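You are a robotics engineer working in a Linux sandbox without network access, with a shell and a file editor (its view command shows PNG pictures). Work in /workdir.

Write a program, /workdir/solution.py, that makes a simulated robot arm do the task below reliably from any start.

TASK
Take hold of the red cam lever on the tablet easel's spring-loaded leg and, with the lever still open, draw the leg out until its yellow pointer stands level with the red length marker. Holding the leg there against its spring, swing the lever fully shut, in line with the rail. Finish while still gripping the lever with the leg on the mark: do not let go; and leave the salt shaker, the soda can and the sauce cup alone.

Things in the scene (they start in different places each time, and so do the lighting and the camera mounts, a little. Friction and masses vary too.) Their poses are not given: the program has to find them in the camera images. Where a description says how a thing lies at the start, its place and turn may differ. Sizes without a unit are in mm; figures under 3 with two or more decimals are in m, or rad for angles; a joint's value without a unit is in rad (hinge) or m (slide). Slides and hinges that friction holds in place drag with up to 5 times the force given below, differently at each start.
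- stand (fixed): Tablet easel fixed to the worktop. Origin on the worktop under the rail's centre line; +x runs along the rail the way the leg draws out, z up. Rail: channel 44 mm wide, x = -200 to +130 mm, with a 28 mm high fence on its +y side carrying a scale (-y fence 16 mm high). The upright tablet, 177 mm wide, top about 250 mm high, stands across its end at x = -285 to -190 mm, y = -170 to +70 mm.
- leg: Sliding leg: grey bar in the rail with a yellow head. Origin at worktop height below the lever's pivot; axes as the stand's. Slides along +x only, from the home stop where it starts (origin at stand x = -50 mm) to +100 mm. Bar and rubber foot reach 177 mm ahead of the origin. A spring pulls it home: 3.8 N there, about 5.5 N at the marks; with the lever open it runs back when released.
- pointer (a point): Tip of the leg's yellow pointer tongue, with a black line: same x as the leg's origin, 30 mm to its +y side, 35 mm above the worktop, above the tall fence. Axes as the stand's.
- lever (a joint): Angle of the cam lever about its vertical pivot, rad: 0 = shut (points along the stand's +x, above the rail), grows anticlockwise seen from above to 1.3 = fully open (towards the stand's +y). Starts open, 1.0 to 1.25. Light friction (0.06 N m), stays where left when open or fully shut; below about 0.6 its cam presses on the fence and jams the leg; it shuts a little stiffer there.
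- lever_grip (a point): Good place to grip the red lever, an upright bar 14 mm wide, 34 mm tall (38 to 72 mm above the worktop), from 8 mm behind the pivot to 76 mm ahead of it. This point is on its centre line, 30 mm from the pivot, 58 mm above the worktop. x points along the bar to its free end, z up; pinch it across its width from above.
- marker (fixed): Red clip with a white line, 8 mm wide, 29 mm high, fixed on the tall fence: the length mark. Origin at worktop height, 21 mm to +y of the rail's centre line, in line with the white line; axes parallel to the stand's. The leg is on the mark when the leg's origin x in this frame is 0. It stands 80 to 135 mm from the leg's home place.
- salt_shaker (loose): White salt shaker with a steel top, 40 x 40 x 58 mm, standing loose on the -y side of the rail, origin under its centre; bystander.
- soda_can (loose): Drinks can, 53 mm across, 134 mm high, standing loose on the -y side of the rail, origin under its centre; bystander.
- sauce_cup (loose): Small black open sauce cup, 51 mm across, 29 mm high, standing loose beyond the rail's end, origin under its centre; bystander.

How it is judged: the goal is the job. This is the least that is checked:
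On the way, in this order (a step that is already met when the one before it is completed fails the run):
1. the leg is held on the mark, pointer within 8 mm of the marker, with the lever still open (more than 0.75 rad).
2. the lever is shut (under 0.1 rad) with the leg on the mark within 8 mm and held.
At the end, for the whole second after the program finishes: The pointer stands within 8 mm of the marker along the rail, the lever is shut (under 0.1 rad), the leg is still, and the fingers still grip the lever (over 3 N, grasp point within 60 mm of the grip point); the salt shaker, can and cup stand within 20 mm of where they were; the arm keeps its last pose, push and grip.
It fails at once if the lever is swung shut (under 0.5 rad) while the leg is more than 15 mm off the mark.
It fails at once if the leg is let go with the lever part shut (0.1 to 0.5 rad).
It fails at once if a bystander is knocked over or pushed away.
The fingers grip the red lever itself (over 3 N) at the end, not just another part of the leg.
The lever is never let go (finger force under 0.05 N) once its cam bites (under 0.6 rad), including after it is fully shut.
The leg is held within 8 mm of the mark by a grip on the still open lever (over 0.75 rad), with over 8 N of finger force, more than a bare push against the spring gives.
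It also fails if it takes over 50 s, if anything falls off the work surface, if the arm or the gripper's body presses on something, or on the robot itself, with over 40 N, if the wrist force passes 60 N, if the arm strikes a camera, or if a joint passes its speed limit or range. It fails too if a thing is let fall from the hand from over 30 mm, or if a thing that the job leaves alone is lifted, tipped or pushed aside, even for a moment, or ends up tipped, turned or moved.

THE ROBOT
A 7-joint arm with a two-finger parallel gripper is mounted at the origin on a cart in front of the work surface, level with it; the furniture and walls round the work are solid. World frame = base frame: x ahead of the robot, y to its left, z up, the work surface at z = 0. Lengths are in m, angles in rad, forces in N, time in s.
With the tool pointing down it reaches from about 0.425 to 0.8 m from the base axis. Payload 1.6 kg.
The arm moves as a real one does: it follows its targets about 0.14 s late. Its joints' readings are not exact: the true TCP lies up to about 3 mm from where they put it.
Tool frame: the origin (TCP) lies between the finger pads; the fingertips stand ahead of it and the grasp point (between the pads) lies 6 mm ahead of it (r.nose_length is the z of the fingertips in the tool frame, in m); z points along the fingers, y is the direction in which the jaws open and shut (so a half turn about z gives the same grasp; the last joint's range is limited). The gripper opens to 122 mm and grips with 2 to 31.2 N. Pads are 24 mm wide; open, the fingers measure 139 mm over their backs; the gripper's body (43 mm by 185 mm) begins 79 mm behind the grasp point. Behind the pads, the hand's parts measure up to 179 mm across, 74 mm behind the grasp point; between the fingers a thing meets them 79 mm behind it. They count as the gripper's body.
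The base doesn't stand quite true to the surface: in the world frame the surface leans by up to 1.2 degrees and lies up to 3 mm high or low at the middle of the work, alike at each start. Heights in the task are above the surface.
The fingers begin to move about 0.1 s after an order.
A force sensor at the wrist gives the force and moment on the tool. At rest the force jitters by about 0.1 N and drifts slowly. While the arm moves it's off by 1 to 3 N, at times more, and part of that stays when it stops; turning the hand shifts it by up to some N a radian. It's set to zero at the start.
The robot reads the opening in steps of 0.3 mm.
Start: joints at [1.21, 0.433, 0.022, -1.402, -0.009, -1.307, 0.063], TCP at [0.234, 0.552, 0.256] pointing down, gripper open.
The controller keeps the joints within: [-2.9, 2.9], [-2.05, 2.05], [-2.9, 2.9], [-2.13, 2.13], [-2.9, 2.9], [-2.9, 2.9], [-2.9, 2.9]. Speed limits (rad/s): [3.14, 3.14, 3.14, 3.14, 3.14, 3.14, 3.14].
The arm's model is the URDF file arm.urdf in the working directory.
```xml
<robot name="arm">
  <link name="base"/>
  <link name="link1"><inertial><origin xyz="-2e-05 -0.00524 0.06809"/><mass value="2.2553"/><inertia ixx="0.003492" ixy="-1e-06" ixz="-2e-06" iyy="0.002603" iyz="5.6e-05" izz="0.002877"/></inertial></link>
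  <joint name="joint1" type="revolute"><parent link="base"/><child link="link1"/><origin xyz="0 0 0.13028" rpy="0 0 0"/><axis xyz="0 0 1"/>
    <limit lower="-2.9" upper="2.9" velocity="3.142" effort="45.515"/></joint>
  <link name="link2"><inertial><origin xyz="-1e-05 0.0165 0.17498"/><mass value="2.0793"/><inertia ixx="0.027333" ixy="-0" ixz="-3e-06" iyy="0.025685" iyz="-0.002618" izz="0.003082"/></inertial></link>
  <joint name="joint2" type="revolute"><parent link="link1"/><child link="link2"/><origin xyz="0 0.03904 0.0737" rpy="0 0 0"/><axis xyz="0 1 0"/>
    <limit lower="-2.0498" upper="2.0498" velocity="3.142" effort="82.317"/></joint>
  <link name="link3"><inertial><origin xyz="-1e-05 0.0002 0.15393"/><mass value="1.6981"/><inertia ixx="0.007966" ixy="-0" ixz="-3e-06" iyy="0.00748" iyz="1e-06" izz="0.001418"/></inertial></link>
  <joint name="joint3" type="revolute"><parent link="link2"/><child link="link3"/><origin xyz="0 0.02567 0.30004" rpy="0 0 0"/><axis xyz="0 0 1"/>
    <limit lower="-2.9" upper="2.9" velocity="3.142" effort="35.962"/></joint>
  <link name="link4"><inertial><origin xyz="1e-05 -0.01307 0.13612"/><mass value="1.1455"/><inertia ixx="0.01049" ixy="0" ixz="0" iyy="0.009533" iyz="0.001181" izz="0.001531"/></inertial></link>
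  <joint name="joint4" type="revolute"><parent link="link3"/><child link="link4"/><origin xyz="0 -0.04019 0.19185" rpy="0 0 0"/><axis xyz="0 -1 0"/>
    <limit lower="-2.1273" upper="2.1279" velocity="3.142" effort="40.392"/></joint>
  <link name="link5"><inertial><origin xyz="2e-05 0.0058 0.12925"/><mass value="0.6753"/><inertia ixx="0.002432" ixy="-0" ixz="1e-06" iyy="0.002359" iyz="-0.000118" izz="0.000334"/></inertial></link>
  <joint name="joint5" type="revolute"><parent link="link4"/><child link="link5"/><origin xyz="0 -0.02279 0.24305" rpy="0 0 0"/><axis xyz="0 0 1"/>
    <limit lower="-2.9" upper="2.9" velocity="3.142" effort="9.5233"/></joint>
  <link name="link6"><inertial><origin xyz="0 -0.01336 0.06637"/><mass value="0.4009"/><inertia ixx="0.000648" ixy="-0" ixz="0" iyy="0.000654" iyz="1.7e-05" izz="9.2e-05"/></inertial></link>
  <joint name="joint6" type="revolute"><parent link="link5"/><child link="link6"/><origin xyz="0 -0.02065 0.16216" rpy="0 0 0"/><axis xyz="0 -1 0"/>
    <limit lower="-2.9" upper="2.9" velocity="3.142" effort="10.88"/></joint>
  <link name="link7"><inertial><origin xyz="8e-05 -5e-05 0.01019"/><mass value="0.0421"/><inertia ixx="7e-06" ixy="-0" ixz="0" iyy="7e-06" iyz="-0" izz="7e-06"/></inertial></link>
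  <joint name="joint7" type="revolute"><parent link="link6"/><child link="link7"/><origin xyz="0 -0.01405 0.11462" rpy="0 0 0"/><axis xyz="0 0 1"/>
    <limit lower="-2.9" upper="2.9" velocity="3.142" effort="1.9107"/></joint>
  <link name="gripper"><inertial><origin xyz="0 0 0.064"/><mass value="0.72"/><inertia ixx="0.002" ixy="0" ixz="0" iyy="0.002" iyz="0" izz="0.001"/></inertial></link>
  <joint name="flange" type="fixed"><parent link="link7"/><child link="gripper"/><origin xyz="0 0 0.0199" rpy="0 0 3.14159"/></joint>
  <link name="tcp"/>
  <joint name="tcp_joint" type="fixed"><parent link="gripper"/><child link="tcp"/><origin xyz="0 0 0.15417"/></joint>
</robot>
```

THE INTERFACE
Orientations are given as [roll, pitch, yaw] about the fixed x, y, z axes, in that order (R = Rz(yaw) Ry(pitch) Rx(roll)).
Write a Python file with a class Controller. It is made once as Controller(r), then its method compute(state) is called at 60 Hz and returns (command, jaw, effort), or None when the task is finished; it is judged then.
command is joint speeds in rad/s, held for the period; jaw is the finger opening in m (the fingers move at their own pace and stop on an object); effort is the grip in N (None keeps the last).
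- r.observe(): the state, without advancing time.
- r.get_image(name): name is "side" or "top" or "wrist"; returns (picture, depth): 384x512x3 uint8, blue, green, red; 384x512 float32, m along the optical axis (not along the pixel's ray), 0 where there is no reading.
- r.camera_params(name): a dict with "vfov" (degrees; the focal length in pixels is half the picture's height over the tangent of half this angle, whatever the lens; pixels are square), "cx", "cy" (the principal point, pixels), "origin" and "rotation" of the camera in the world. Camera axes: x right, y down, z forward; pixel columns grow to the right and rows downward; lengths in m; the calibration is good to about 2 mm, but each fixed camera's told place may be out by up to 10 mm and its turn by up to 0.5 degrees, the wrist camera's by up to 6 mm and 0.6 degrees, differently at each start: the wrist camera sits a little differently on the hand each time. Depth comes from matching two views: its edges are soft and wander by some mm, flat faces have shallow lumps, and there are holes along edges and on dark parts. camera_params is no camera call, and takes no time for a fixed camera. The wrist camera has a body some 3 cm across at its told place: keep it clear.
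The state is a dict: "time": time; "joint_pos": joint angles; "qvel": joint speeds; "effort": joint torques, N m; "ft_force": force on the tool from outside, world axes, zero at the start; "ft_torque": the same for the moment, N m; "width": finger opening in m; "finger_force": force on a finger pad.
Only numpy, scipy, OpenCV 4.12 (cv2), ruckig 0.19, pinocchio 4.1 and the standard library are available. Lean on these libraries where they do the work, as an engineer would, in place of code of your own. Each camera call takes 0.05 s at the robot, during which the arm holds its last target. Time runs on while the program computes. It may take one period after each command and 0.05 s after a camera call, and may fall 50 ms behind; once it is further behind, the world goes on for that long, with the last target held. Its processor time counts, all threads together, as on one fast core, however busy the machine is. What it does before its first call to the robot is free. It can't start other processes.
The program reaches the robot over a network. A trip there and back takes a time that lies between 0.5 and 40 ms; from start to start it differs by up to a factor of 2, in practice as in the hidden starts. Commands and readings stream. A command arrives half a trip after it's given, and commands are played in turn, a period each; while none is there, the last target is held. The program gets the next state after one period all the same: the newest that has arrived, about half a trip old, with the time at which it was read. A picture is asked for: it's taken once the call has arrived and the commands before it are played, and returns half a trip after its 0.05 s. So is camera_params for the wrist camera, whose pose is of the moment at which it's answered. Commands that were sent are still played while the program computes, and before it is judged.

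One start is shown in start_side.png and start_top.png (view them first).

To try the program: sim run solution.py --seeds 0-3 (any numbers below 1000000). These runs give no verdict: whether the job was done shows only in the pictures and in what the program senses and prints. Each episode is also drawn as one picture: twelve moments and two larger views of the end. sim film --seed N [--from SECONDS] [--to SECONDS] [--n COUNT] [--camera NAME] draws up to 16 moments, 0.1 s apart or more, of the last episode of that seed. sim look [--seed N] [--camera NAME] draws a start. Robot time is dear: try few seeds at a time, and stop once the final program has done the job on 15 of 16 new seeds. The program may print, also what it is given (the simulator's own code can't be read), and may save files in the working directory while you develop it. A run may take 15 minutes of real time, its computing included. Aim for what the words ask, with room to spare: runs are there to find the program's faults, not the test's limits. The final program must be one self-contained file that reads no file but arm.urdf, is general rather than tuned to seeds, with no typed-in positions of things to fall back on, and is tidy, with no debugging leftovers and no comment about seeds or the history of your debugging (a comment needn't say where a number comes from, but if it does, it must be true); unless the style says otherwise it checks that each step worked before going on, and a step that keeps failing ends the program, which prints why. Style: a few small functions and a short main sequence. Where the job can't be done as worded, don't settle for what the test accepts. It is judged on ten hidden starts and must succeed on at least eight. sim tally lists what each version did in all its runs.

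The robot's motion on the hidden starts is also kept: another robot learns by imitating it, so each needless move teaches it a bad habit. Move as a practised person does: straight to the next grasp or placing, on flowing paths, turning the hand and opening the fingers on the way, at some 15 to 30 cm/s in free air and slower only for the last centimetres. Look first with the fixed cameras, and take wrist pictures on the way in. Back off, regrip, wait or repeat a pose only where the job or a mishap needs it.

View /workdir/start_side.png

View /workdir/start_top.png

```bash
cd /workdir; ls -la; sim --help; sim run --help; sim look --help; sim film --help; nproc
```

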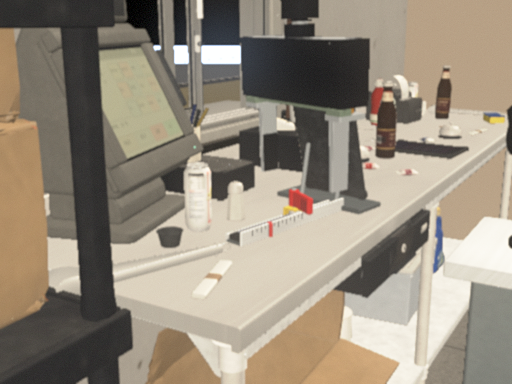

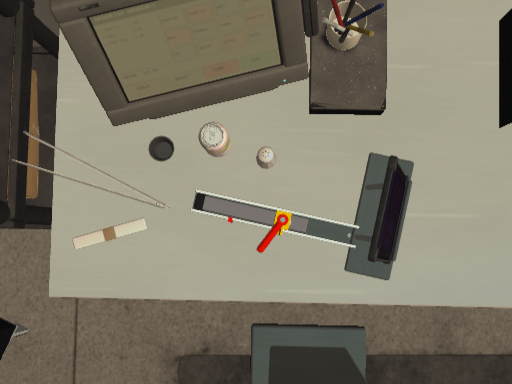

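```text
total 520
drwxr-xr-x  3 agent agent   4096 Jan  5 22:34 .
drwxr-xr-x 23 root  root    4096 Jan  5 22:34 ..
-rw-r--r--  1 agent agent   3451 Jan  1  1970 arm.urdf
drwxr-xr-x  2 agent agent   4096 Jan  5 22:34 pics
-rw-r--r--  1 agent agent 288314 Jan  1  1970 start_side.png
-rw-r--r--  1 agent agent 221464 Jan  1  1970 start_top.png
usage: sim [-h] {run,look,film,tally} ...

positional arguments:
  {run,look,film,tally}

options:
  -h, --help            show this help message and exit
usage: sim run [-h] [--seeds SEEDS] [--film] program

positional arguments:
  program

options:
  -h, --help     show this help message and exit
  --seeds SEEDS
  --film
usage: sim look [-h] [--seed SEED] [--camera CAMERA]

options:
  -h, --help       show this help message and exit
  --seed SEED
  --camera CAMERA
usage: sim film [-h] [--seed SEED] [--from START] [--to STOP] [--n N]
                [--camera CAMERA]

options:
  -h, --help       show this help message and exit
  --seed SEED
  --from START
  --to STOP
  --n N
  --camera CAMERA
4
```

```bash
cd /workdir; mkdir -p data; cat > probe.py <<'E'
import numpy as np, pickle, time
class Controller:
    def __init__(s,r):
        s.r=r
    def compute(s,st):
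        r=s.r; d={}
        for n in ("top","side","wrist"):
            d[n]=(r.get_image(n),r.camera_params(n))
            print(n,d[n][1])
        d['st']=st
        print(st,r.nose_length,[a for a in dir(r) if a[0]!='_'])
        pickle.dump(d,open("data/p_%d.pkl"%(abs(d['top'][1]['origin'][0])*1e7),"wb"))
        return None
E
sim run probe.py --seeds 0-5; ls data pics; sim tally
```

```text
seed 0: ran (1.47 s)
  peaks (forces smoothed over 0.04 s; joint_speed as a share of its limit): {'wrist_N': 2.42, 'joint_speed': 0.02}
  printed:
    top {'vfov': 31.140057792145818, 'cx': 258.55598494665344, 'cy': 187.79031930364394, 'origin': array([0.45705568, 0.13038856, 1.37891732]), 'rotation': array([-3.07427721,  0.01233921, -1.5709437 ])}
    side {'vfov': 33.109457639056096, 'cx': 269.4942188296683, 'cy': 187.71432614310913, 'origin': array([-0.14059464,  1.22856106,  0.38827904]), 'rotation': array([-1.82155569,  0.02243538, -2.60696239])}
    wrist {'vfov': 57.32995637220192, 'cx': 253.4857463438676, 'cy': 190.7848756299574, 'origin': array([0.26455436, 0.61909449, 0.37922949]), 'rotation': array([ 2.85479946,  0.00815181, -0.39962996])}
    {'time': 0.0, 'joint_pos': array([ 1.21094083,  0.44319234,  0.02625365, -1.4106111 , -0.00339685,
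           -1.30354314,  0.06468952]), 'qvel': array([ 0.00194168, -0.01668586, -0.00243671,  0.01084812, -0.00078111,
           -0.00025486,  0.00177534]), 'effort': array([ -0.23978093, -17.77734936,  -1.02204273,   7.8513957 ,
            -0.38522763,  -0.04742326,   0.04911316]), 'ft_force': array([0., 0., 0.]), 'ft_torque': array([-0.00320847, -0.00207535, -0.00482604]), 'finger_force': 0.0, 'width': 0.12190400000000001} 0.017 ['Unreachable', 'camera_params', 'get_image', 'nose_length', 'observe']
seed 1: ran (1.47 s)
  peaks (forces smoothed over 0.04 s; joint_speed as a share of its limit): {'wrist_N': 2.42, 'joint_speed': 0.02}
  printed:
    top {'vfov': 31.140057792145818, 'cx': 258.55598494665344, 'cy': 187.79031930364394, 'origin': array([0.45190072, 0.12131265, 1.37112321]), 'rotation': array([-3.09871412,  0.01048174, -1.58995035])}
    side {'vfov': 33.109457639056096, 'cx': 269.4942188296683, 'cy': 187.71432614310913, 'origin': array([-0.12294962,  1.23281515,  0.41205854]), 'rotation': array([-1.84205312,  0.01461965, -2.62601381])}
    wrist {'vfov': 57.32995637220192, 'cx': 253.4857463438676, 'cy': 190.7848756299574, 'origin': array([0.26456003, 0.61911164, 0.37951389]), 'rotation': array([ 2.85533185,  0.00805986, -0.39954476])}
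    {'time': 0.0, 'joint_pos': array([ 1.21094446,  0.44319567,  0.02624859, -1.41061471, -0.00339582,
           -1.30353355,  0.06468235]), 'qvel': array([ 0.00227876, -0.0158298 ,  0.00196115,  0.01284227, -0.00049176,
           -0.00200457,  0.00243574]), 'effort': array([ -0.23261683, -17.72404165,  -0.99641576,   7.91485259,
            -0.33774179,  -0.02694936,   0.04827851]), 'ft_force': array([0., 0., 0.]), 'ft_torque': array([ 0.00476239, -0.01089612,  0.00322373]), 'finger_force': 0.0, 'width': 0.12190400000000001} 0.017 ['Unreachable', 'camera_params', 'get_image', 'nose_length', 'observe']
seed 2: ran (1.46 s)
  peaks (forces smoothed over 0.04 s; joint_speed as a share of its limit): {'wrist_N': 2.42, 'joint_speed': 0.02}
  printed:
    top {'vfov': 31.140057792145818, 'cx': 258.55598494665344, 'cy': 187.79031930364394, 'origin': array([0.44161071, 0.11142426, 1.40430906]), 'rotation': array([-3.07534729,  0.01945356, -1.60081898])}
    side {'vfov': 33.109457639056096, 'cx': 269.4942188296683, 'cy': 187.71432614310913, 'origin': array([-0.11675526,  1.23028385,  0.40783114]), 'rotation': array([-1.82799748,  0.03684548, -2.59959716])}
    wrist {'vfov': 57.32995637220192, 'cx': 253.4857463438676, 'cy': 190.7848756299574, 'origin': array([0.26455625, 0.61910415, 0.37921034]), 'rotation': array([ 2.85479946,  0.00815181, -0.39962996])}
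    {'time': 0.0, 'joint_pos': array([ 1.21094934,  0.44319579,  0.02625092, -1.41061144, -0.00339977,
           -1.30353064,  0.06468477]), 'qvel': array([ 0.00568372, -0.01491009,  0.00085375,  0.00916763, -0.00077632,
           -0.00318074,  0.00172319]), 'effort': array([-2.40742625e-01, -1.77729721e+01, -1.07608837e+00,  7.85081424e+00,
           -3.70623414e-01, -4.38053438e-02, -8.54757222e-03]), 'ft_force': array([0., 0., 0.]), 'ft_torque': array([ 0.00119939,  0.0062573 , -0.00340796]), 'finger_force': 0.0, 'width': 0.12190400000000001} 0.017 ['Unreachable', 'camera_params', 'get_image', 'nose_length', 'observe']
seed 3: ran (1.46 s)
  peaks (forces smoothed over 0.04 s; joint_speed as a share of its limit): {'wrist_N': 2.42, 'joint_speed': 0.02}
  printed:
    top {'vfov': 31.140057792145818, 'cx': 258.55598494665344, 'cy': 187.79031930364394, 'origin': array([0.45640776, 0.11132731, 1.39841074]), 'rotation': array([-3.09097378,  0.01447856, -1.5831409 ])}
    side {'vfov': 33.109457639056096, 'cx': 269.4942188296683, 'cy': 187.71432614310913, 'origin': array([-0.14110473,  1.22964892,  0.40516721]), 'rotation': array([-1.83059255, -0.0204415 , -2.57923815])}
    wrist {'vfov': 57.32995637220192, 'cx': 253.4857463438676, 'cy': 190.7848756299574, 'origin': array([0.26455456, 0.61909753, 0.3792254 ]), 'rotation': array([ 2.85479946,  0.00815181, -0.39962996])}
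    {'time': 0.0, 'joint_pos': array([ 1.21094583,  0.44319514,  0.0262473 , -1.41061185, -0.00339094,
           -1.30353546,  0.06468591]), 'qvel': array([ 0.00448048, -0.01445515, -0.00098256,  0.00970433, -0.0018931 ,
           -0.00515682,  0.00142259]), 'effort': array([-1.86621388e-01, -1.77502078e+01, -1.04825699e+00,  7.80213082e+00,
           -3.72009318e-01, -1.28642021e-02,  5.94040559e-02]), 'ft_force': array([0., 0., 0.]), 'ft_torque': array([-0.00316958, -0.00440628, -0.00673797]), 'finger_force': 0.0, 'width': 0.12190400000000001} 0.017 ['Unreachable', 'camera_params', 'get_image', 'nose_length', 'observe']
seed 4: ran (1.47 s)
  peaks (forces smoothed over 0.04 s; joint_speed as a share of its limit): {'wrist_N': 2.42, 'joint_speed': 0.02}
  printed:
    top {'vfov': 31.140057792145818, 'cx': 258.55598494665344, 'cy': 187.79031930364394, 'origin': array([0.45461611, 0.12000067, 1.36588878]), 'rotation': array([-3.07115576,  0.00898911, -1.60582773])}
    side {'vfov': 33.109457639056096, 'cx': 269.4942188296683, 'cy': 187.71432614310913, 'origin': array([-0.13317166,  1.23270276,  0.41326935]), 'rotation': array([-1.82640449, -0.01793708, -2.59154063])}
    wrist {'vfov': 57.32995637220192, 'cx': 253.4857463438676, 'cy': 190.7848756299574, 'origin': array([0.26455731, 0.61908879, 0.37922234]), 'rotation': array([ 2.85479946,  0.00815181, -0.39962996])}
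    {'time': 0.0, 'joint_pos': array([ 1.21094532,  0.44319582,  0.0262499 , -1.41060894, -0.00339507,
           -1.30353571,  0.06467804]), 'qvel': array([ 0.00358031, -0.01675483, -0.00158591,  0.01139177, -0.00100902,
           -0.00421602,  0.00141661]), 'effort': array([ -0.22161222, -17.81611428,  -1.06773737,   7.86059026,
            -0.39625966,   0.02637319,  -0.02146136]), 'ft_force': array([0., 0., 0.]), 'ft_torque': array([ 0.01251522, -0.00898895,  0.01343992]), 'finger_force': 0.0, 'width': 0.12190400000000001} 0.017 ['Unreachable', 'camera_params', 'get_image', 'nose_length', 'observe']
seed 5: ran (1.46 s)
  peaks (forces smoothed over 0.04 s; joint_speed as a share of its limit): {'wrist_N': 2.42, 'joint_speed': 0.02}
  printed:
    top {'vfov': 31.140057792145818, 'cx': 258.55598494665344, 'cy': 187.79031930364394, 'origin': array([0.42919396, 0.11840046, 1.39839236]), 'rotation': array([-3.06383176,  0.01123479, -1.5937771 ])}
    side {'vfov': 33.109457639056096, 'cx': 269.4942188296683, 'cy': 187.71432614310913, 'origin': array([-0.11316285,  1.22323233,  0.39904231]), 'rotation': array([-1.83650396,  0.03172416, -2.61325536])}
    wrist {'vfov': 57.32995637220192, 'cx': 253.4857463438676, 'cy': 190.7848756299574, 'origin': array([0.26455488, 0.61910541, 0.37921527]), 'rotation': array([ 2.85479946,  0.00815181, -0.39962996])}
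    {'time': 0.0, 'joint_pos': array([ 1.2109461 ,  0.44319197,  0.02624895, -1.41061738, -0.00339438,
           -1.30354026,  0.06467694]), 'qvel': array([ 3.11616046e-03, -1.77745100e-02,  1.73304973e-04,  1.08121898e-02,
           -8.77034595e-04, -6.66154164e-03,  8.01448804e-05]), 'effort': array([ -0.1993777 , -17.82906182,  -1.01887999,   7.77759358,
            -0.40587917,  -0.05704423,   0.07086724]), 'ft_force': array([0., 0., 0.]), 'ft_torque': array([-0.00105768,  0.00283108,  0.00453824]), 'finger_force': 0.0, 'width': 0.12190400000000001} 0.017 ['Unreachable', 'camera_params', 'get_image', 'nose_length', 'observe']
6 run
data:
p_4291939.pkl
p_4416107.pkl
p_4519007.pkl
p_4546161.pkl
p_4564077.pkl
p_4570556.pkl

pics:
version 1, probe.py: 6 runs, on seeds 0-5; peak wrist force 2 N, highest fall 0 mm, largest shift of a thing to be left alone 0 mm
The program as it stands hasn't run.
```

```bash
cd /workdir; cat > v.py <<'E'
import pickle,glob,cv2,numpy as np
D=[pickle.load(open(f,'rb')) for f in sorted(glob.glob('data/p_*'))]
g=lambda L:np.vstack([np.hstack(L[:3]),np.hstack(L[3:6])])
cv2.imwrite('a.png',g([d['top'][0][0] for d in D]))
d=D[-1]
im,z=d['top'][0]
zz=cv2.applyColorMap(np.clip((1.40-z)/0.1*255,0,255).astype('uint8'),cv2.COLORMAP_TURBO);zz[z==0]=0
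c=lambda a:cv2.resize(a[165:275,175:375],None,fx=6,fy=6,interpolation=0)
cv2.imwrite('b.png',np.vstack([c(im),c(zz)]))
cv2.imwrite('c.png',np.hstack([d['wrist'][0][0],D[0]['side'][0][0]]))
E
python3 v.py
```

View /workdir/a.png

View /workdir/b.png

View /workdir/c.png

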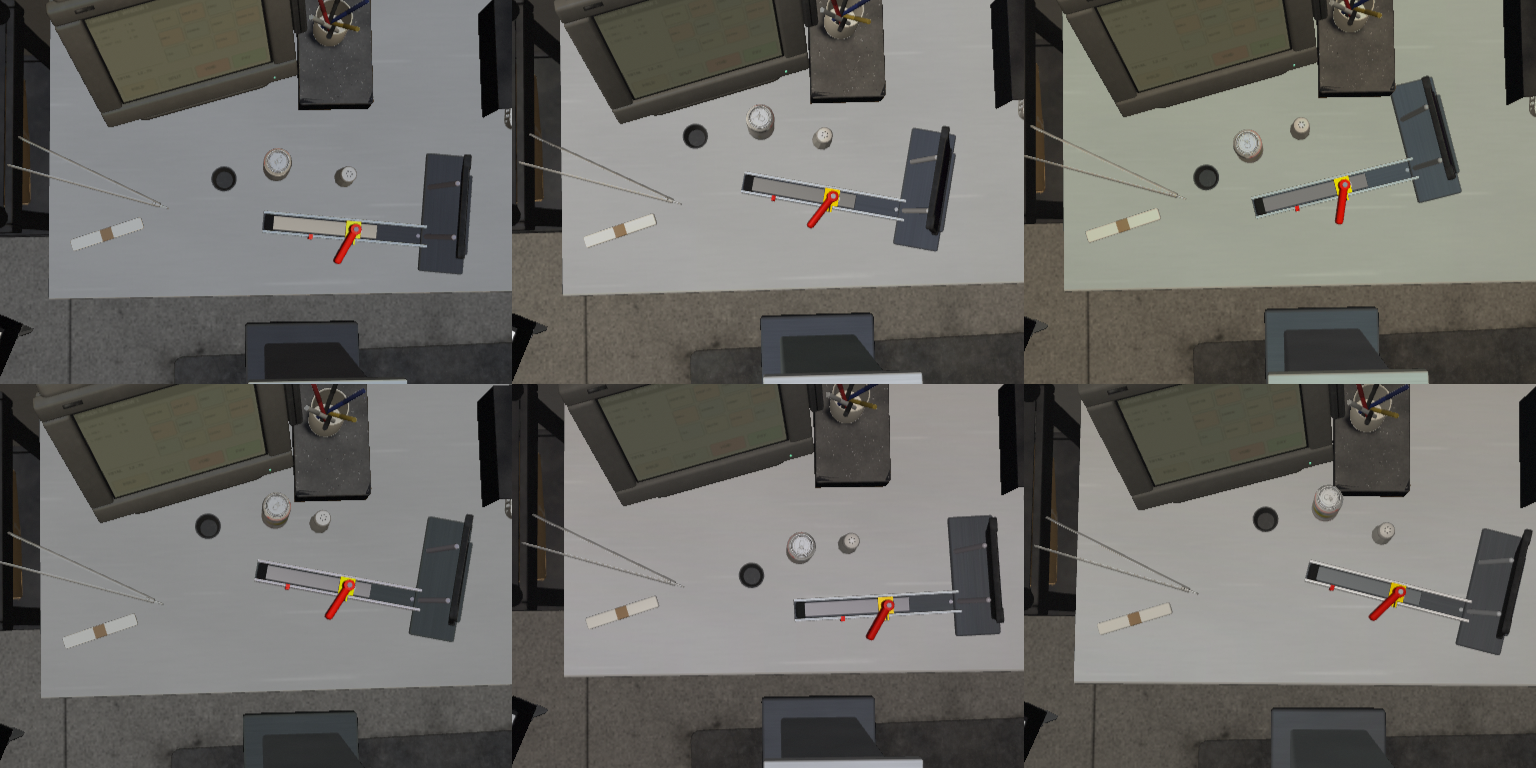

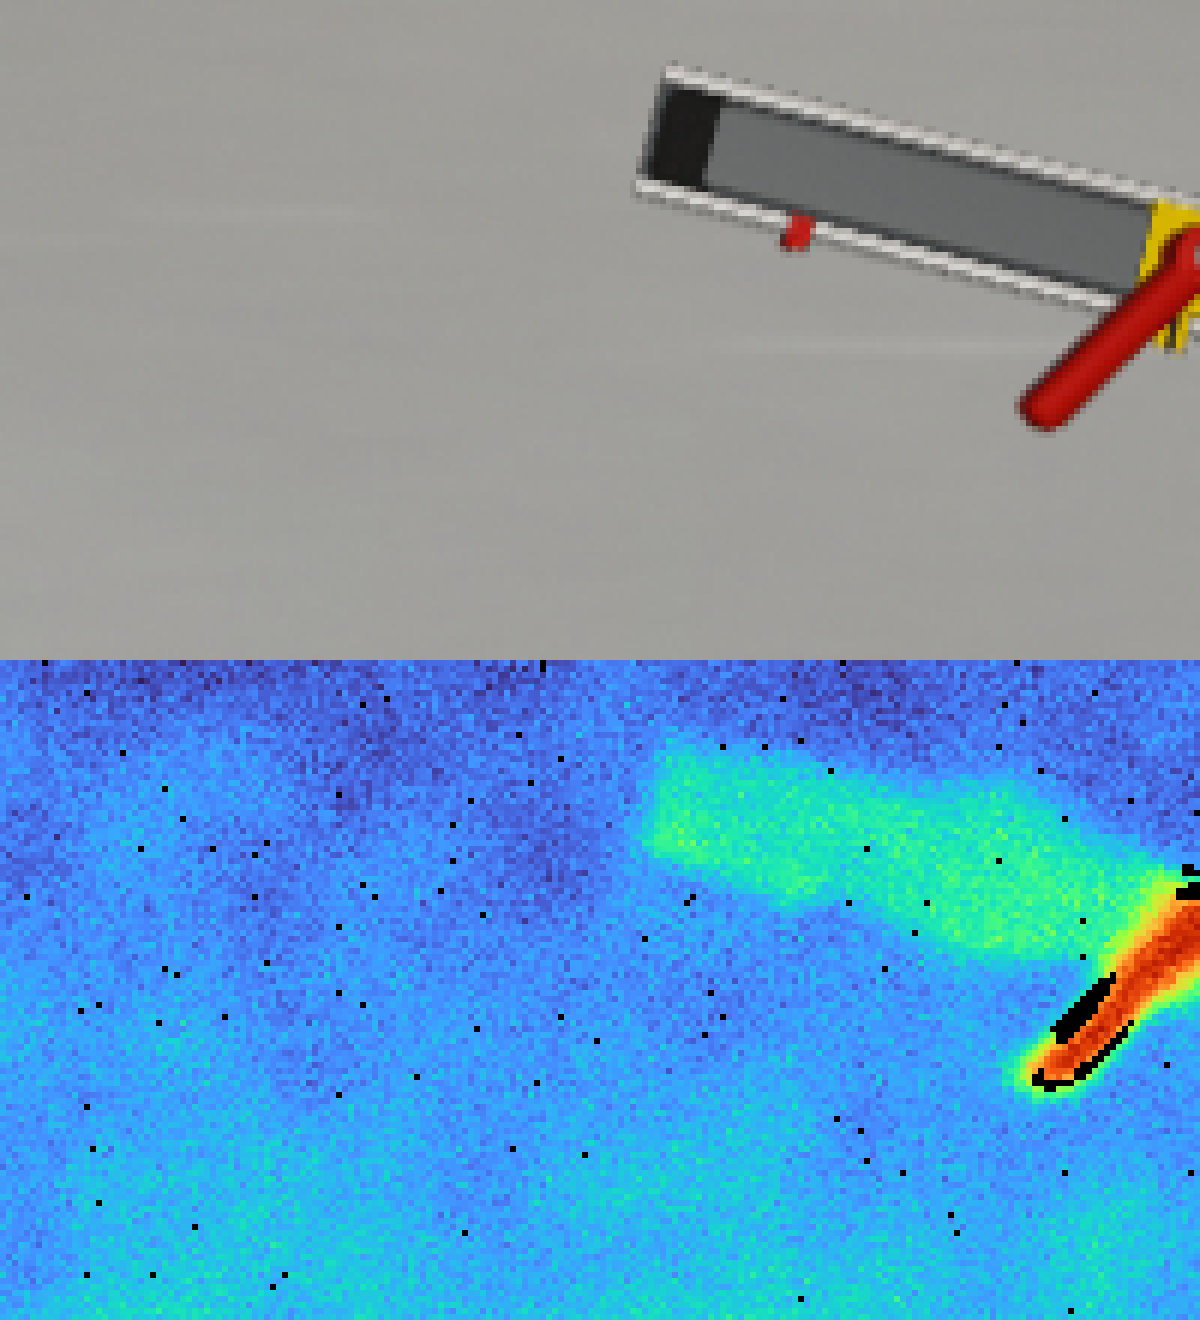

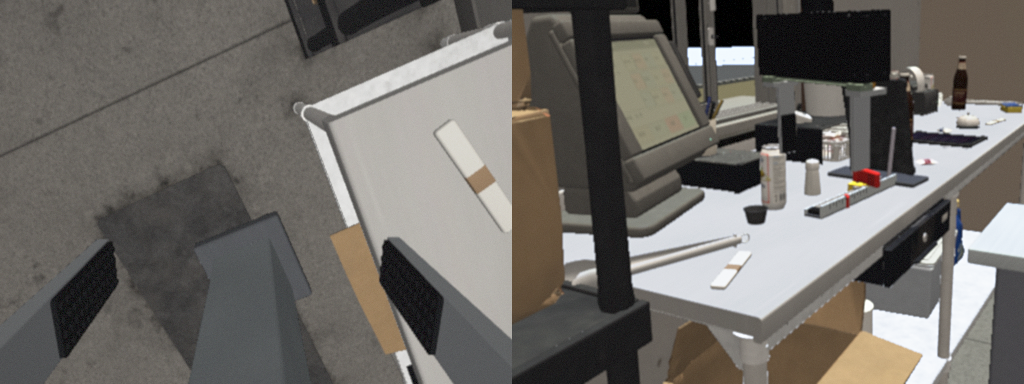

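```bash
cd /workdir; cat > g.py <<'E'
import pickle,glob,cv2,numpy as np,pinocchio as pin
np.set_printoptions(precision=4,suppress=True)
D=[pickle.load(open(f,'rb')) for f in sorted(glob.glob('data/p_*'))]
m=pin.buildModelFromUrdf('arm.urdf');dd=m.createData();f=m.getFrameId('tcp')
pin.framesForwardKinematics(m,dd,D[0]['st']['joint_pos']);T=dd.oMf[f];print(T)
c=D[0]['wrist'][1];print(T.inverse()*pin.SE3(pin.rpy.rpyToMatrix(c['rotation']),c['origin']))
H=[]
for d in D:
    (im,z),c=d['top'];F=192/np.tan(np.radians(c['vfov']/2));v,u=np.mgrid[:384,:512]
    P=np.dstack([(u-c['cx'])/F*z,(v-c['cy'])/F*z,z])@pin.rpy.rpyToMatrix(c['rotation']).T+c['origin']
    b,g,r=im.astype(float).transpose(2,0,1)
    red=(r>2*g)&(r>2*b)&(r>60)
    n,l,s,_=cv2.connectedComponentsWithStats(red.astype('uint8'))
    for i in range(1,n): print(s[i,4],np.median(P[(l==i)&(z>0)],0))
    k=(abs(P[...,2])<.025)&(z>0);Q=P[k]
    for t in(.02,.008,.005):
        A=np.c_[Q[:,:2]-[.55,0],np.ones(len(Q))];w=np.linalg.lstsq(A,Q[:,2],rcond=None)[0];e=A@w-Q[:,2];Q=Q[abs(e)<t]
    print('plane',w,e.std())
    h=cv2.applyColorMap(np.clip(P[...,2]/.4*255,0,255).astype('uint8'),cv2.COLORMAP_TURBO);h[z==0]=0;H.append(h)
cv2.imwrite('a.png',np.vstack([np.hstack(H[:3]),np.hstack(H[3:])]))
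E
python3 g.py
```

View /workdir/a.png

```text
  R =
   0.389133    0.921094  -0.0126858
   0.921041   -0.389277   -0.012115
 -0.0160974 -0.00696981   -0.999846
  p = 0.229411 0.552276  0.24562

  R =
0.000245774   -0.963585   -0.267403
   0.999999  0.00055186 -0.00106951
 0.00117813   -0.267402    0.963584
  p =  0.0730774 0.00542495  -0.134831

80 [ 0.8567 -0.0004  0.131 ]
319 [ 0.4227 -0.0386  0.0553]
21 [0.4381 0.0305 0.0102]
plane [ 0.0024  0.0143 -0.0046] 0.003545898776065882
1 [0.8682 0.0096 0.158 ]
41 [ 0.8578 -0.0003  0.1317]
1 [ 0.8305 -0.003   0.1449]
306 [0.4866 0.0365 0.07  ]
21 [0.5135 0.1311 0.0288]
plane [0.0057 0.0169 0.009 ] 0.0034831579171961144
32 [0.8429 0.0084 0.1179]
348 [0.4829 0.023  0.0585]
20 [0.4701 0.1068 0.0153]
plane [ 0.0025  0.02   -0.0046] 0.0034496996281381956
57 [0.8614 0.0118 0.1478]
40 [0.8436 0.002  0.1173]
1 [nan nan nan]
345 [ 0.4904 -0.0242  0.0465]
25 [0.5203 0.0738 0.0068]
plane [ 0.0008  0.0154 -0.0088] 0.003442655389622945
3 [ 0.8638 -0.0033  0.1459]
39 [ 0.853  -0.0103  0.125 ]
359 [ 0.4304 -0.0795  0.0613]
20 [ 0.4324 -0.0123  0.0162]
plane [-0.0002  0.0077  0.0001] 0.003481295208268688
24 [0.8752 0.0072 0.1548]
42 [ 0.8563 -0.0041  0.1252]
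2 [nan nan nan]
22 [0.5186 0.0493 0.0139]
342 [ 0.4881 -0.0558  0.0587]
plane [-0.0002  0.014  -0.0042] 0.003508213839979125
numpy/_core/fromnumeric.py:3860: RuntimeWarning: Mean of empty slice.
  return _methods._mean(a, axis=axis, dtype=dtype,
numpy/_core/_methods.py:136: RuntimeWarning: invalid value encountered in divide
  ret = um.true_divide(
```

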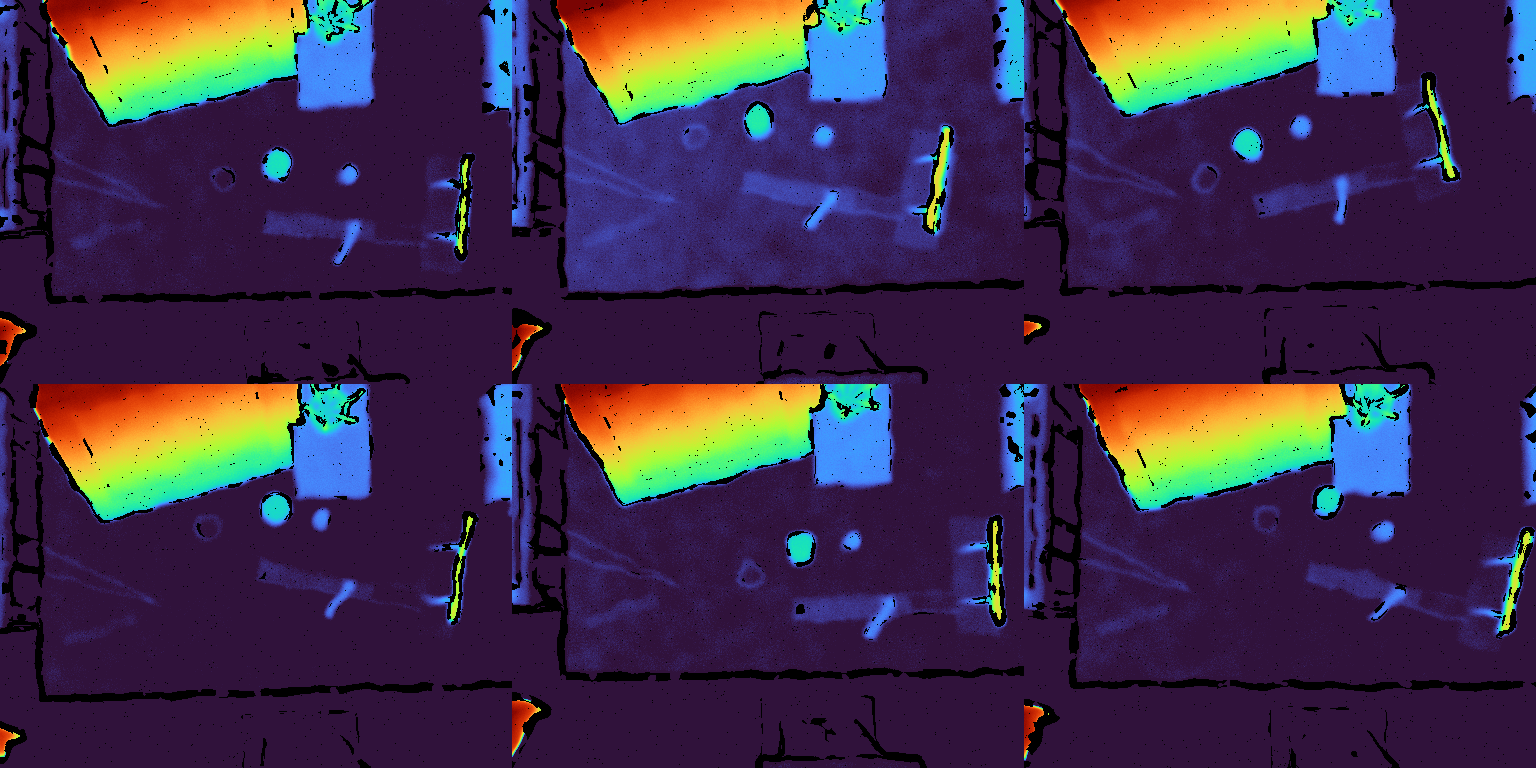

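```bash
cd /workdir; cat > probe2.py <<'E'
import numpy as np, pickle, cv2, pinocchio as pin
DT=1/60
class Controller:
    def __init__(s,r):
        s.r=r; s.m=pin.buildModelFromUrdf('arm.urdf'); s.d=s.m.createData(); s.f=s.m.getFrameId('tcp'); s.g=s.main(); s.log=[]; s.pics=[]
    def fk(s,q):
        pin.framesForwardKinematics(s.m,s.d,q); return s.d.oMf[s.f].copy()
    def compute(s,st):
        s.st=st; return next(s.g,None)
    def step(s,x,jaw):
        R=pin.rpy.rpyToMatrix(np.pi,0,x[3]); q=s.q.copy()
        for i in range(2):
            T=s.fk(q); e=np.r_[x[:3]-T.translation,pin.log3(R@T.rotation.T)]
            J=pin.computeFrameJacobian(s.m,s.d,q,s.f,pin.LOCAL_WORLD_ALIGNED)
            q+=J.T@np.linalg.solve(J@J.T+1e-5*np.eye(6),e)
        v=np.clip((q-s.q)/DT,-2,2); s.q+=v*DT; s.log.append((s.st,s.q.copy(),x.copy())); return v,jaw,20
    def pic(s):
        r=s.r; o0=r.observe();a=r.camera_params('wrist'); im=r.get_image('wrist'); o1=r.observe(); b=r.camera_params('wrist'); s.pics.append((im,a,b,o0,o1,r.observe()))
    def main(s):
        r=s.r; im,z=r.get_image('top'); c=r.camera_params('top')
        b,g,rr=im.astype(float).transpose(2,0,1); red=(rr>2*g)&(rr>2*b)&(rr>60); yel=(g>2*b)&(rr>2*b)&(g>.7*rr)&(g>100); yel[:100]=0
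        n,l,st,_=cv2.connectedComponentsWithStats(red.astype('uint8')); i=1+st[1:,4].argmax()
        def bp(m,h):
            v,u=np.nonzero(m);F=192/np.tan(np.radians(c['vfov']/2)); d=np.c_[(u-c['cx'])/F,(v-c['cy'])/F,u*0+1]@pin.rpy.rpyToMatrix(c['rotation']).T
            return (c['origin']+d*((h-c['origin'][2])/d[:,2:]))[:,:2]
        P=bp(l==i,.068); Y=np.median(bp(yel,.035),0); m=P.mean(0); a=np.linalg.svd(P-m,full_matrices=False)[2][0]; a*=np.sign(a@(m-Y))
        s.q=s.st['joint_pos'].copy(); T=s.fk(s.q); x0=np.r_[T.translation,np.arctan2(T.rotation[1,0],T.rotation[0,0])]
        x1=np.r_[m,.16,np.arctan2(-a[1],-a[0])]; x2=x1-[0,0,.055,0]
        mj=lambda t:t**3*(10-15*t+6*t*t)
        s.pic()
        for k in range(180): yield s.step(x0+(x1-x0)*mj((k+1)/180),.05)
        for k in range(40): yield s.step(x1,.05)
        s.pic()
        for k in range(60):
            yield s.step(x1+(x2-x1)*mj((k+1)/60),.05)
            if k==35: s.pic()
        for k in range(40): yield s.step(x2,.05)
        s.pic()
        for k in range(50): yield s.step(x2,.014)
        s.pic()
        pickle.dump((s.log,s.pics,(im,z,c)),open("data/h_%d.pkl"%(c['origin'][0]*1e7),"wb"))
E
sim run probe2.py --seeds 0-2
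cat > v.py <<'E'
import pickle,glob,cv2,numpy as np,pinocchio as pin
np.set_printoptions(precision=4,suppress=True,linewidth=200)
D=[pickle.load(open(f,'rb')) for f in sorted(glob.glob('data/h_*'))]
cv2.imwrite('a.png',np.vstack([np.hstack([p[0][0] for p in d[1][1:]]) for d in D]))
m=pin.buildModelFromUrdf('arm.urdf');dd=m.createData();f=m.getFrameId('tcp')
def fk(q): pin.framesForwardKinematics(m,dd,q);return dd.oMf[f].copy()
L=D[0][0]
for i in range(0,len(L),10):
    st,q,x=L[i];T=fk(st['joint_pos']);print('%.2f'%st['time'],x,T.translation-L[max(i-9,0)][2][:3],st['joint_pos']-L[max(i-9,0)][1],st['ft_force'].round(1),st['ft_torque'].round(2),round(st['width'],4))
print(q)
for d in D:
  for p in d[1]:
    print([round(o['time'],3) for o in p[3:]],p[1]['origin'],p[2]['origin'],(fk(p[5]['joint_pos']).inverse()*pin.SE3(pin.rpy.rpyToMatrix(p[2]['rotation']),p[2]['origin'])).translation)
E
python3 v.py
```

View /workdir/a.png

```text
seed 0: ran (7.82 s)
  peaks (forces smoothed over 0.04 s; joint_speed as a share of its limit): {'wrist_N': 2.42, 'joint_speed': 0.2}
seed 1: ran (7.87 s)
  peaks (forces smoothed over 0.04 s; joint_speed as a share of its limit): {'wrist_N': 2.42, 'joint_speed': 0.17}
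seed 2: ran (7.82 s)
  peaks (forces smoothed over 0.04 s; joint_speed as a share of its limit): {'wrist_N': 2.42, 'joint_speed': 0.16}
seed 0 drawn, picture: /workdir/pics/film_9_0.png
seed 1 drawn, picture: /workdir/pics/film_9_1.png
seed 2 drawn, picture: /workdir/pics/film_9_2.png
3 run
0.00 [0.2294 0.5523 0.2456 1.171 ] [-0.  0.  0.] [-0.0064  0.0086  0.0041  0.0141  0.0063 -0.0211 -0.0045] [0. 0. 0.] [ 0.    0.01 -0.  ] 0.1219
0.28 [0.2299 0.5512 0.2454 1.1672] [0.0018 0.0012 0.0015] [-0.0032  0.0037  0.0013  0.0096 -0.0001 -0.0078 -0.0028] [-0.  -0.6  1.4] [-0.01  0.   -0.  ] 0.1152
0.44 [0.2328 0.5455 0.2445 1.1465] [0.0028 0.001  0.0052] [ 0.0001 -0.0036 -0.0026  0.0072 -0.0036 -0.0025 -0.0009] [ 0.3 -0.4  1.1] [ 0.01  0.01 -0.01] 0.0845
0.61 [0.2394 0.5323 0.2423 1.0989] [0.0018 0.001  0.0081] [ 0.0039 -0.0088 -0.004   0.0065 -0.0056 -0.0017  0.    ] [-0.6  0.5  1.2] [ 0.02  0.03 -0.  ] 0.0541
0.78 [0.2504 0.5102 0.2386 1.0196] [ 0.0033 -0.0002  0.0092] [ 0.0023 -0.0113 -0.0057  0.0058 -0.0056 -0.0016  0.0006] [-0.1 -0.6  2.3] [ 0.02  0.01 -0.01] 0.0502
0.94 [0.2659 0.4791 0.2335 0.9076] [ 0.0048 -0.0011  0.0095] [ 0.     -0.0121 -0.0065  0.0057 -0.0056 -0.0017  0.0009] [-0.9  0.   2.4] [-0. -0. -0.] 0.0499
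1.11 [0.2856 0.4397 0.2269 0.7655] [ 0.0053 -0.0014  0.0096] [-0.0011 -0.0123 -0.0065  0.0062 -0.0057 -0.0019  0.0007] [0.1 0.  3.3] [-0. -0.  0.] 0.0499
1.27 [0.3086 0.3934 0.2193 0.5987] [ 0.0056 -0.0015  0.0096] [-0.0017 -0.0124 -0.0065  0.0071 -0.0058 -0.0023  0.0001] [-1.4 -2.1  3. ] [ 0.01  0.01 -0.02] 0.0499
1.44 [0.3341 0.3423 0.2108 0.4147] [ 0.0058 -0.0017  0.0095] [-0.0023 -0.0124 -0.0065  0.0081 -0.0059 -0.0027 -0.0006] [-0.6  0.2 -0.1] [ 0.01  0.   -0.01] 0.0499
1.61 [0.3608 0.2889 0.2019 0.2223] [ 0.0059 -0.0018  0.0095] [-0.0028 -0.0123 -0.0063  0.0091 -0.0058 -0.0031 -0.0015] [ 0.2 -0.3  1.8] [ 0.    0.01 -0.02] 0.0499
1.77 [0.3873 0.2357 0.1931 0.0307] [ 0.0058 -0.0019  0.0093] [-0.0031 -0.0121 -0.0058  0.0098 -0.0056 -0.0034 -0.0022] [-0.6 -1.1  0.9] [-0.01 -0.01 -0.01] 0.0499
1.94 [ 0.4124  0.1854  0.1847 -0.1505] [ 0.005  -0.0025  0.0122] [-0.003  -0.0191 -0.0054  0.0105 -0.0056 -0.0066 -0.0024] [-3.3 -0.6  1.3] [-0.03 -0.02 -0.02] 0.0499
2.11 [ 0.4349  0.1403  0.1773 -0.3129] [ 0.0035 -0.0027  0.0126] [-0.0025 -0.021  -0.0045  0.01   -0.0058 -0.01   -0.0022] [-0.  -1.5  0.1] [-0.01 -0.03 -0.02] 0.0499
2.27 [ 0.4537  0.1025  0.171  -0.4493] [ 0.0003 -0.0038  0.0102] [-0.002  -0.0217 -0.0039  0.0025 -0.0062 -0.008  -0.0018] [-0.  -1.3  1.6] [-0.02 -0.   -0.02] 0.0499
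2.44 [ 0.4684  0.0731  0.1661 -0.5549] [-0.0009 -0.0045  0.0102] [-0.0035 -0.0223 -0.0035  0.0013 -0.0068 -0.0096 -0.0016] [-2.7 -0.8  1.6] [-0.01 -0.04 -0.  ] 0.0499
2.61 [ 0.4784  0.0529  0.1628 -0.6277] [-0.0009 -0.0073  0.0104] [-0.0087 -0.0227 -0.0039  0.0007 -0.0076 -0.0091 -0.0015] [-1.7  0.   1.4] [-0.04 -0.02 -0.02] 0.0499
2.77 [ 0.4842  0.0414  0.1609 -0.6693] [ 0.0009 -0.005   0.0099] [-0.0054 -0.0189 -0.0033  0.0037 -0.0068 -0.0063 -0.0017] [-1.4  0.8  0.6] [-0.01 -0.03 -0.01] 0.0499
2.94 [ 0.4865  0.0368  0.1601 -0.6857] [ 0.0023 -0.0031  0.0088] [-0.0018 -0.014  -0.0033  0.0064 -0.0068 -0.0048 -0.0021] [-1.7 -0.2  1.4] [-0.   -0.02 -0.  ] 0.0499
3.11 [ 0.4868  0.0362  0.16   -0.6878] [ 0.003  -0.0022  0.0081] [ 0.0001 -0.0115 -0.0036  0.0077 -0.0065 -0.0041 -0.0022] [-1.5 -0.4  1.7] [-0.   -0.03 -0.02] 0.0499
3.27 [ 0.4868  0.0362  0.16   -0.6878] [ 0.0034 -0.0019  0.008 ] [ 0.0009 -0.0104 -0.004   0.0085 -0.0061 -0.0038 -0.002 ] [-1.7 -0.5  1.5] [ 0.01 -0.03 -0.01] 0.0499
3.44 [ 0.4868  0.0362  0.16   -0.6878] [ 0.0034 -0.0003  0.008 ] [ 0.0043 -0.0102 -0.0042  0.0087 -0.0061 -0.0038 -0.0019] [-1.6 -0.4  2. ] [-0.   -0.   -0.02] 0.0499
3.61 [ 0.4868  0.0362  0.16   -0.6878] [0.0035 0.0004 0.008 ] [ 0.0054 -0.0101 -0.0043  0.0089 -0.0057 -0.0037 -0.0022] [-1.7 -0.6  1.8] [ 0.   -0.02 -0.01] 0.0499
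3.77 [ 0.4868  0.0362  0.16   -0.6878] [ 0.0037 -0.0015  0.0081] [ 0.0018 -0.0102 -0.0046  0.009  -0.0056 -0.0034 -0.0023] [-2.   0.2  1.9] [ 0.02 -0.02 -0.02] 0.0499
4.01 [ 0.4868  0.0362  0.1575 -0.6878] [ 0.0039 -0.0029  0.0081] [-0.0007 -0.0101 -0.0047  0.0089 -0.0058 -0.003  -0.0023] [-1.1 -0.   1.6] [-0.01 -0.02 -0.02] 0.0499
4.17 [ 0.4868  0.0362  0.1471 -0.6878] [ 0.0065 -0.0037  0.0092] [-0.0014 -0.0092 -0.0064  0.0129 -0.0056 -0.0009 -0.0014] [-2.8 -0.1  2.2] [ 0.   -0.01 -0.01] 0.0499
4.34 [ 0.4868  0.0362  0.1308 -0.6878] [ 0.006  -0.0044  0.0088] [-0.0017 -0.0089 -0.0076  0.0116 -0.0054 -0.0011 -0.0022] [-1.  -0.4  2. ] [-0.   -0.02 -0.03] 0.0499
4.57 [ 0.4868  0.0362  0.1152 -0.6878] [ 0.0043 -0.0028  0.0039] [-0.003  -0.0043 -0.0024  0.005  -0.0026  0.0045 -0.0048] [-1.3  0.1  1.3] [ 0.02  0.02 -0.02] 0.0499
4.73 [ 0.4868  0.0362  0.1065 -0.6878] [ 0.0046 -0.0025  0.0079] [-0.0007 -0.0098 -0.0047  0.0092 -0.006  -0.0038 -0.0019] [-0.9 -0.6  2.5] [ 0.    0.   -0.02] 0.0499
4.90 [ 0.4868  0.0362  0.105  -0.6878] [ 0.0045 -0.0023  0.0084] [-0.0002 -0.0107 -0.0049  0.0096 -0.0068 -0.0051 -0.0013] [-1.6 -0.5  1.5] [ 0.01 -0.02 -0.01] 0.0499
5.07 [ 0.4868  0.0362  0.105  -0.6878] [ 0.0047 -0.0023  0.0081] [-0.0005 -0.0105 -0.0046  0.0092 -0.0063 -0.0038 -0.0018] [-1.8 -0.5  1.6] [-0.   -0.02 -0.02] 0.0499
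5.23 [ 0.4868  0.0362  0.105  -0.6878] [ 0.0047 -0.0022  0.008 ] [-0.0005 -0.0104 -0.0044  0.009  -0.0061 -0.0034 -0.002 ] [-1.6 -0.3  1.7] [ 0.   -0.02 -0.02] 0.0499
5.40 [ 0.4868  0.0362  0.105  -0.6878] [ 0.0047 -0.0022  0.0079] [-0.0005 -0.0103 -0.0044  0.0089 -0.0061 -0.0034 -0.002 ] [-1.7 -0.3  1.8] [-0.01 -0.02  0.  ] 0.0499
5.57 [ 0.4868  0.0362  0.105  -0.6878] [ 0.0046 -0.0022  0.0079] [-0.0005 -0.0103 -0.0044  0.0088 -0.0061 -0.0034 -0.002 ] [-1.6 -0.4  1.7] [ 0.   -0.02 -0.01] 0.0499
5.79 [ 0.4868  0.0362  0.105  -0.6878] [ 0.0046 -0.0022  0.0079] [-0.0005 -0.0102 -0.0043  0.0088 -0.0061 -0.0034 -0.002 ] [-1.7 -0.3  1.7] [ 0.01 -0.   -0.01] 0.0435
5.96 [ 0.4868  0.0362  0.105  -0.6878] [ 0.0046 -0.0022  0.0079] [-0.0005 -0.0102 -0.0044  0.0088 -0.0061 -0.0034 -0.002 ] [-1.6 -0.4  1.9] [ 0.   -0.01 -0.01] 0.017
6.12 [ 0.4868  0.0362  0.105  -0.6878] [ 0.0046 -0.0022  0.0079] [-0.0005 -0.0102 -0.0044  0.0088 -0.0061 -0.0033 -0.002 ] [-1.5 -0.4  1.8] [ 0.01 -0.01 -0.01] 0.014
6.29 [ 0.4868  0.0362  0.105  -0.6878] [ 0.0046 -0.0022  0.0079] [-0.0005 -0.0102 -0.0044  0.0088 -0.0061 -0.0034 -0.002 ] [-1.8 -0.3  2. ] [-0.01 -0.01 -0.01] 0.014
[ 0.5273  0.513  -0.5249 -1.8216  0.3215 -0.8922  0.5418]
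[0.05, 0.108, 0.108] [0.2649 0.6191 0.3814] [0.2647 0.619  0.3801] [ 0.0731  0.0056 -0.1345]
[3.775, 3.833, 3.842] [ 0.5417 -0.0158  0.3034] [ 0.5416 -0.0163  0.3034] [ 0.073   0.0056 -0.1345]
[4.442, 4.492, 4.5] [ 0.5427 -0.0177  0.2795] [ 0.5426 -0.0174  0.2742] [ 0.0731  0.0056 -0.1354]
[5.567, 5.617, 5.625] [ 0.5425 -0.0165  0.2482] [ 0.5425 -0.0165  0.2482] [ 0.0731  0.0056 -0.1345]
[6.458, 6.508, 6.517] [ 0.5425 -0.0165  0.2482] [ 0.5425 -0.0165  0.2482] [ 0.0731  0.0056 -0.1345]
[0.058, 0.117, 0.117] [0.2649 0.619  0.3814] [0.2647 0.619  0.3797] [ 0.0731  0.0056 -0.1345]
[3.783, 3.85, 3.85] [0.5539 0.0047 0.3037] [0.5538 0.0041 0.3036] [ 0.0731  0.0056 -0.1345]
[4.45, 4.517, 4.525] [0.555  0.0027 0.2797] [0.5548 0.0031 0.2728] [ 0.0731  0.0056 -0.1345]
[5.592, 5.658, 5.667] [0.5548 0.004  0.2484] [0.5548 0.004  0.2484] [ 0.0731  0.0056 -0.1345]
[6.5, 6.567, 6.567] [0.5548 0.004  0.2484] [0.5548 0.004  0.2484] [ 0.0731  0.0057 -0.1345]
[0.05, 0.108, 0.117] [0.2649 0.6191 0.3814] [0.2647 0.619  0.3802] [ 0.0731  0.0057 -0.135 ]
[3.783, 3.842, 3.842] [ 0.5342 -0.1109  0.3034] [ 0.534  -0.1115  0.3033] [ 0.0731  0.0057 -0.1345]
[4.442, 4.5, 4.5] [ 0.5351 -0.1129  0.2795] [ 0.535  -0.1125  0.2734] [ 0.0731  0.0056 -0.1346]
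[5.567, 5.625, 5.625] [ 0.5351 -0.1117  0.2482] [ 0.5351 -0.1117  0.2482] [ 0.0731  0.0056 -0.1345]
[6.458, 6.517, 6.525] [ 0.5351 -0.1117  0.2482] [ 0.5351 -0.1117  0.2482] [ 0.0731  0.0056 -0.1345]
```

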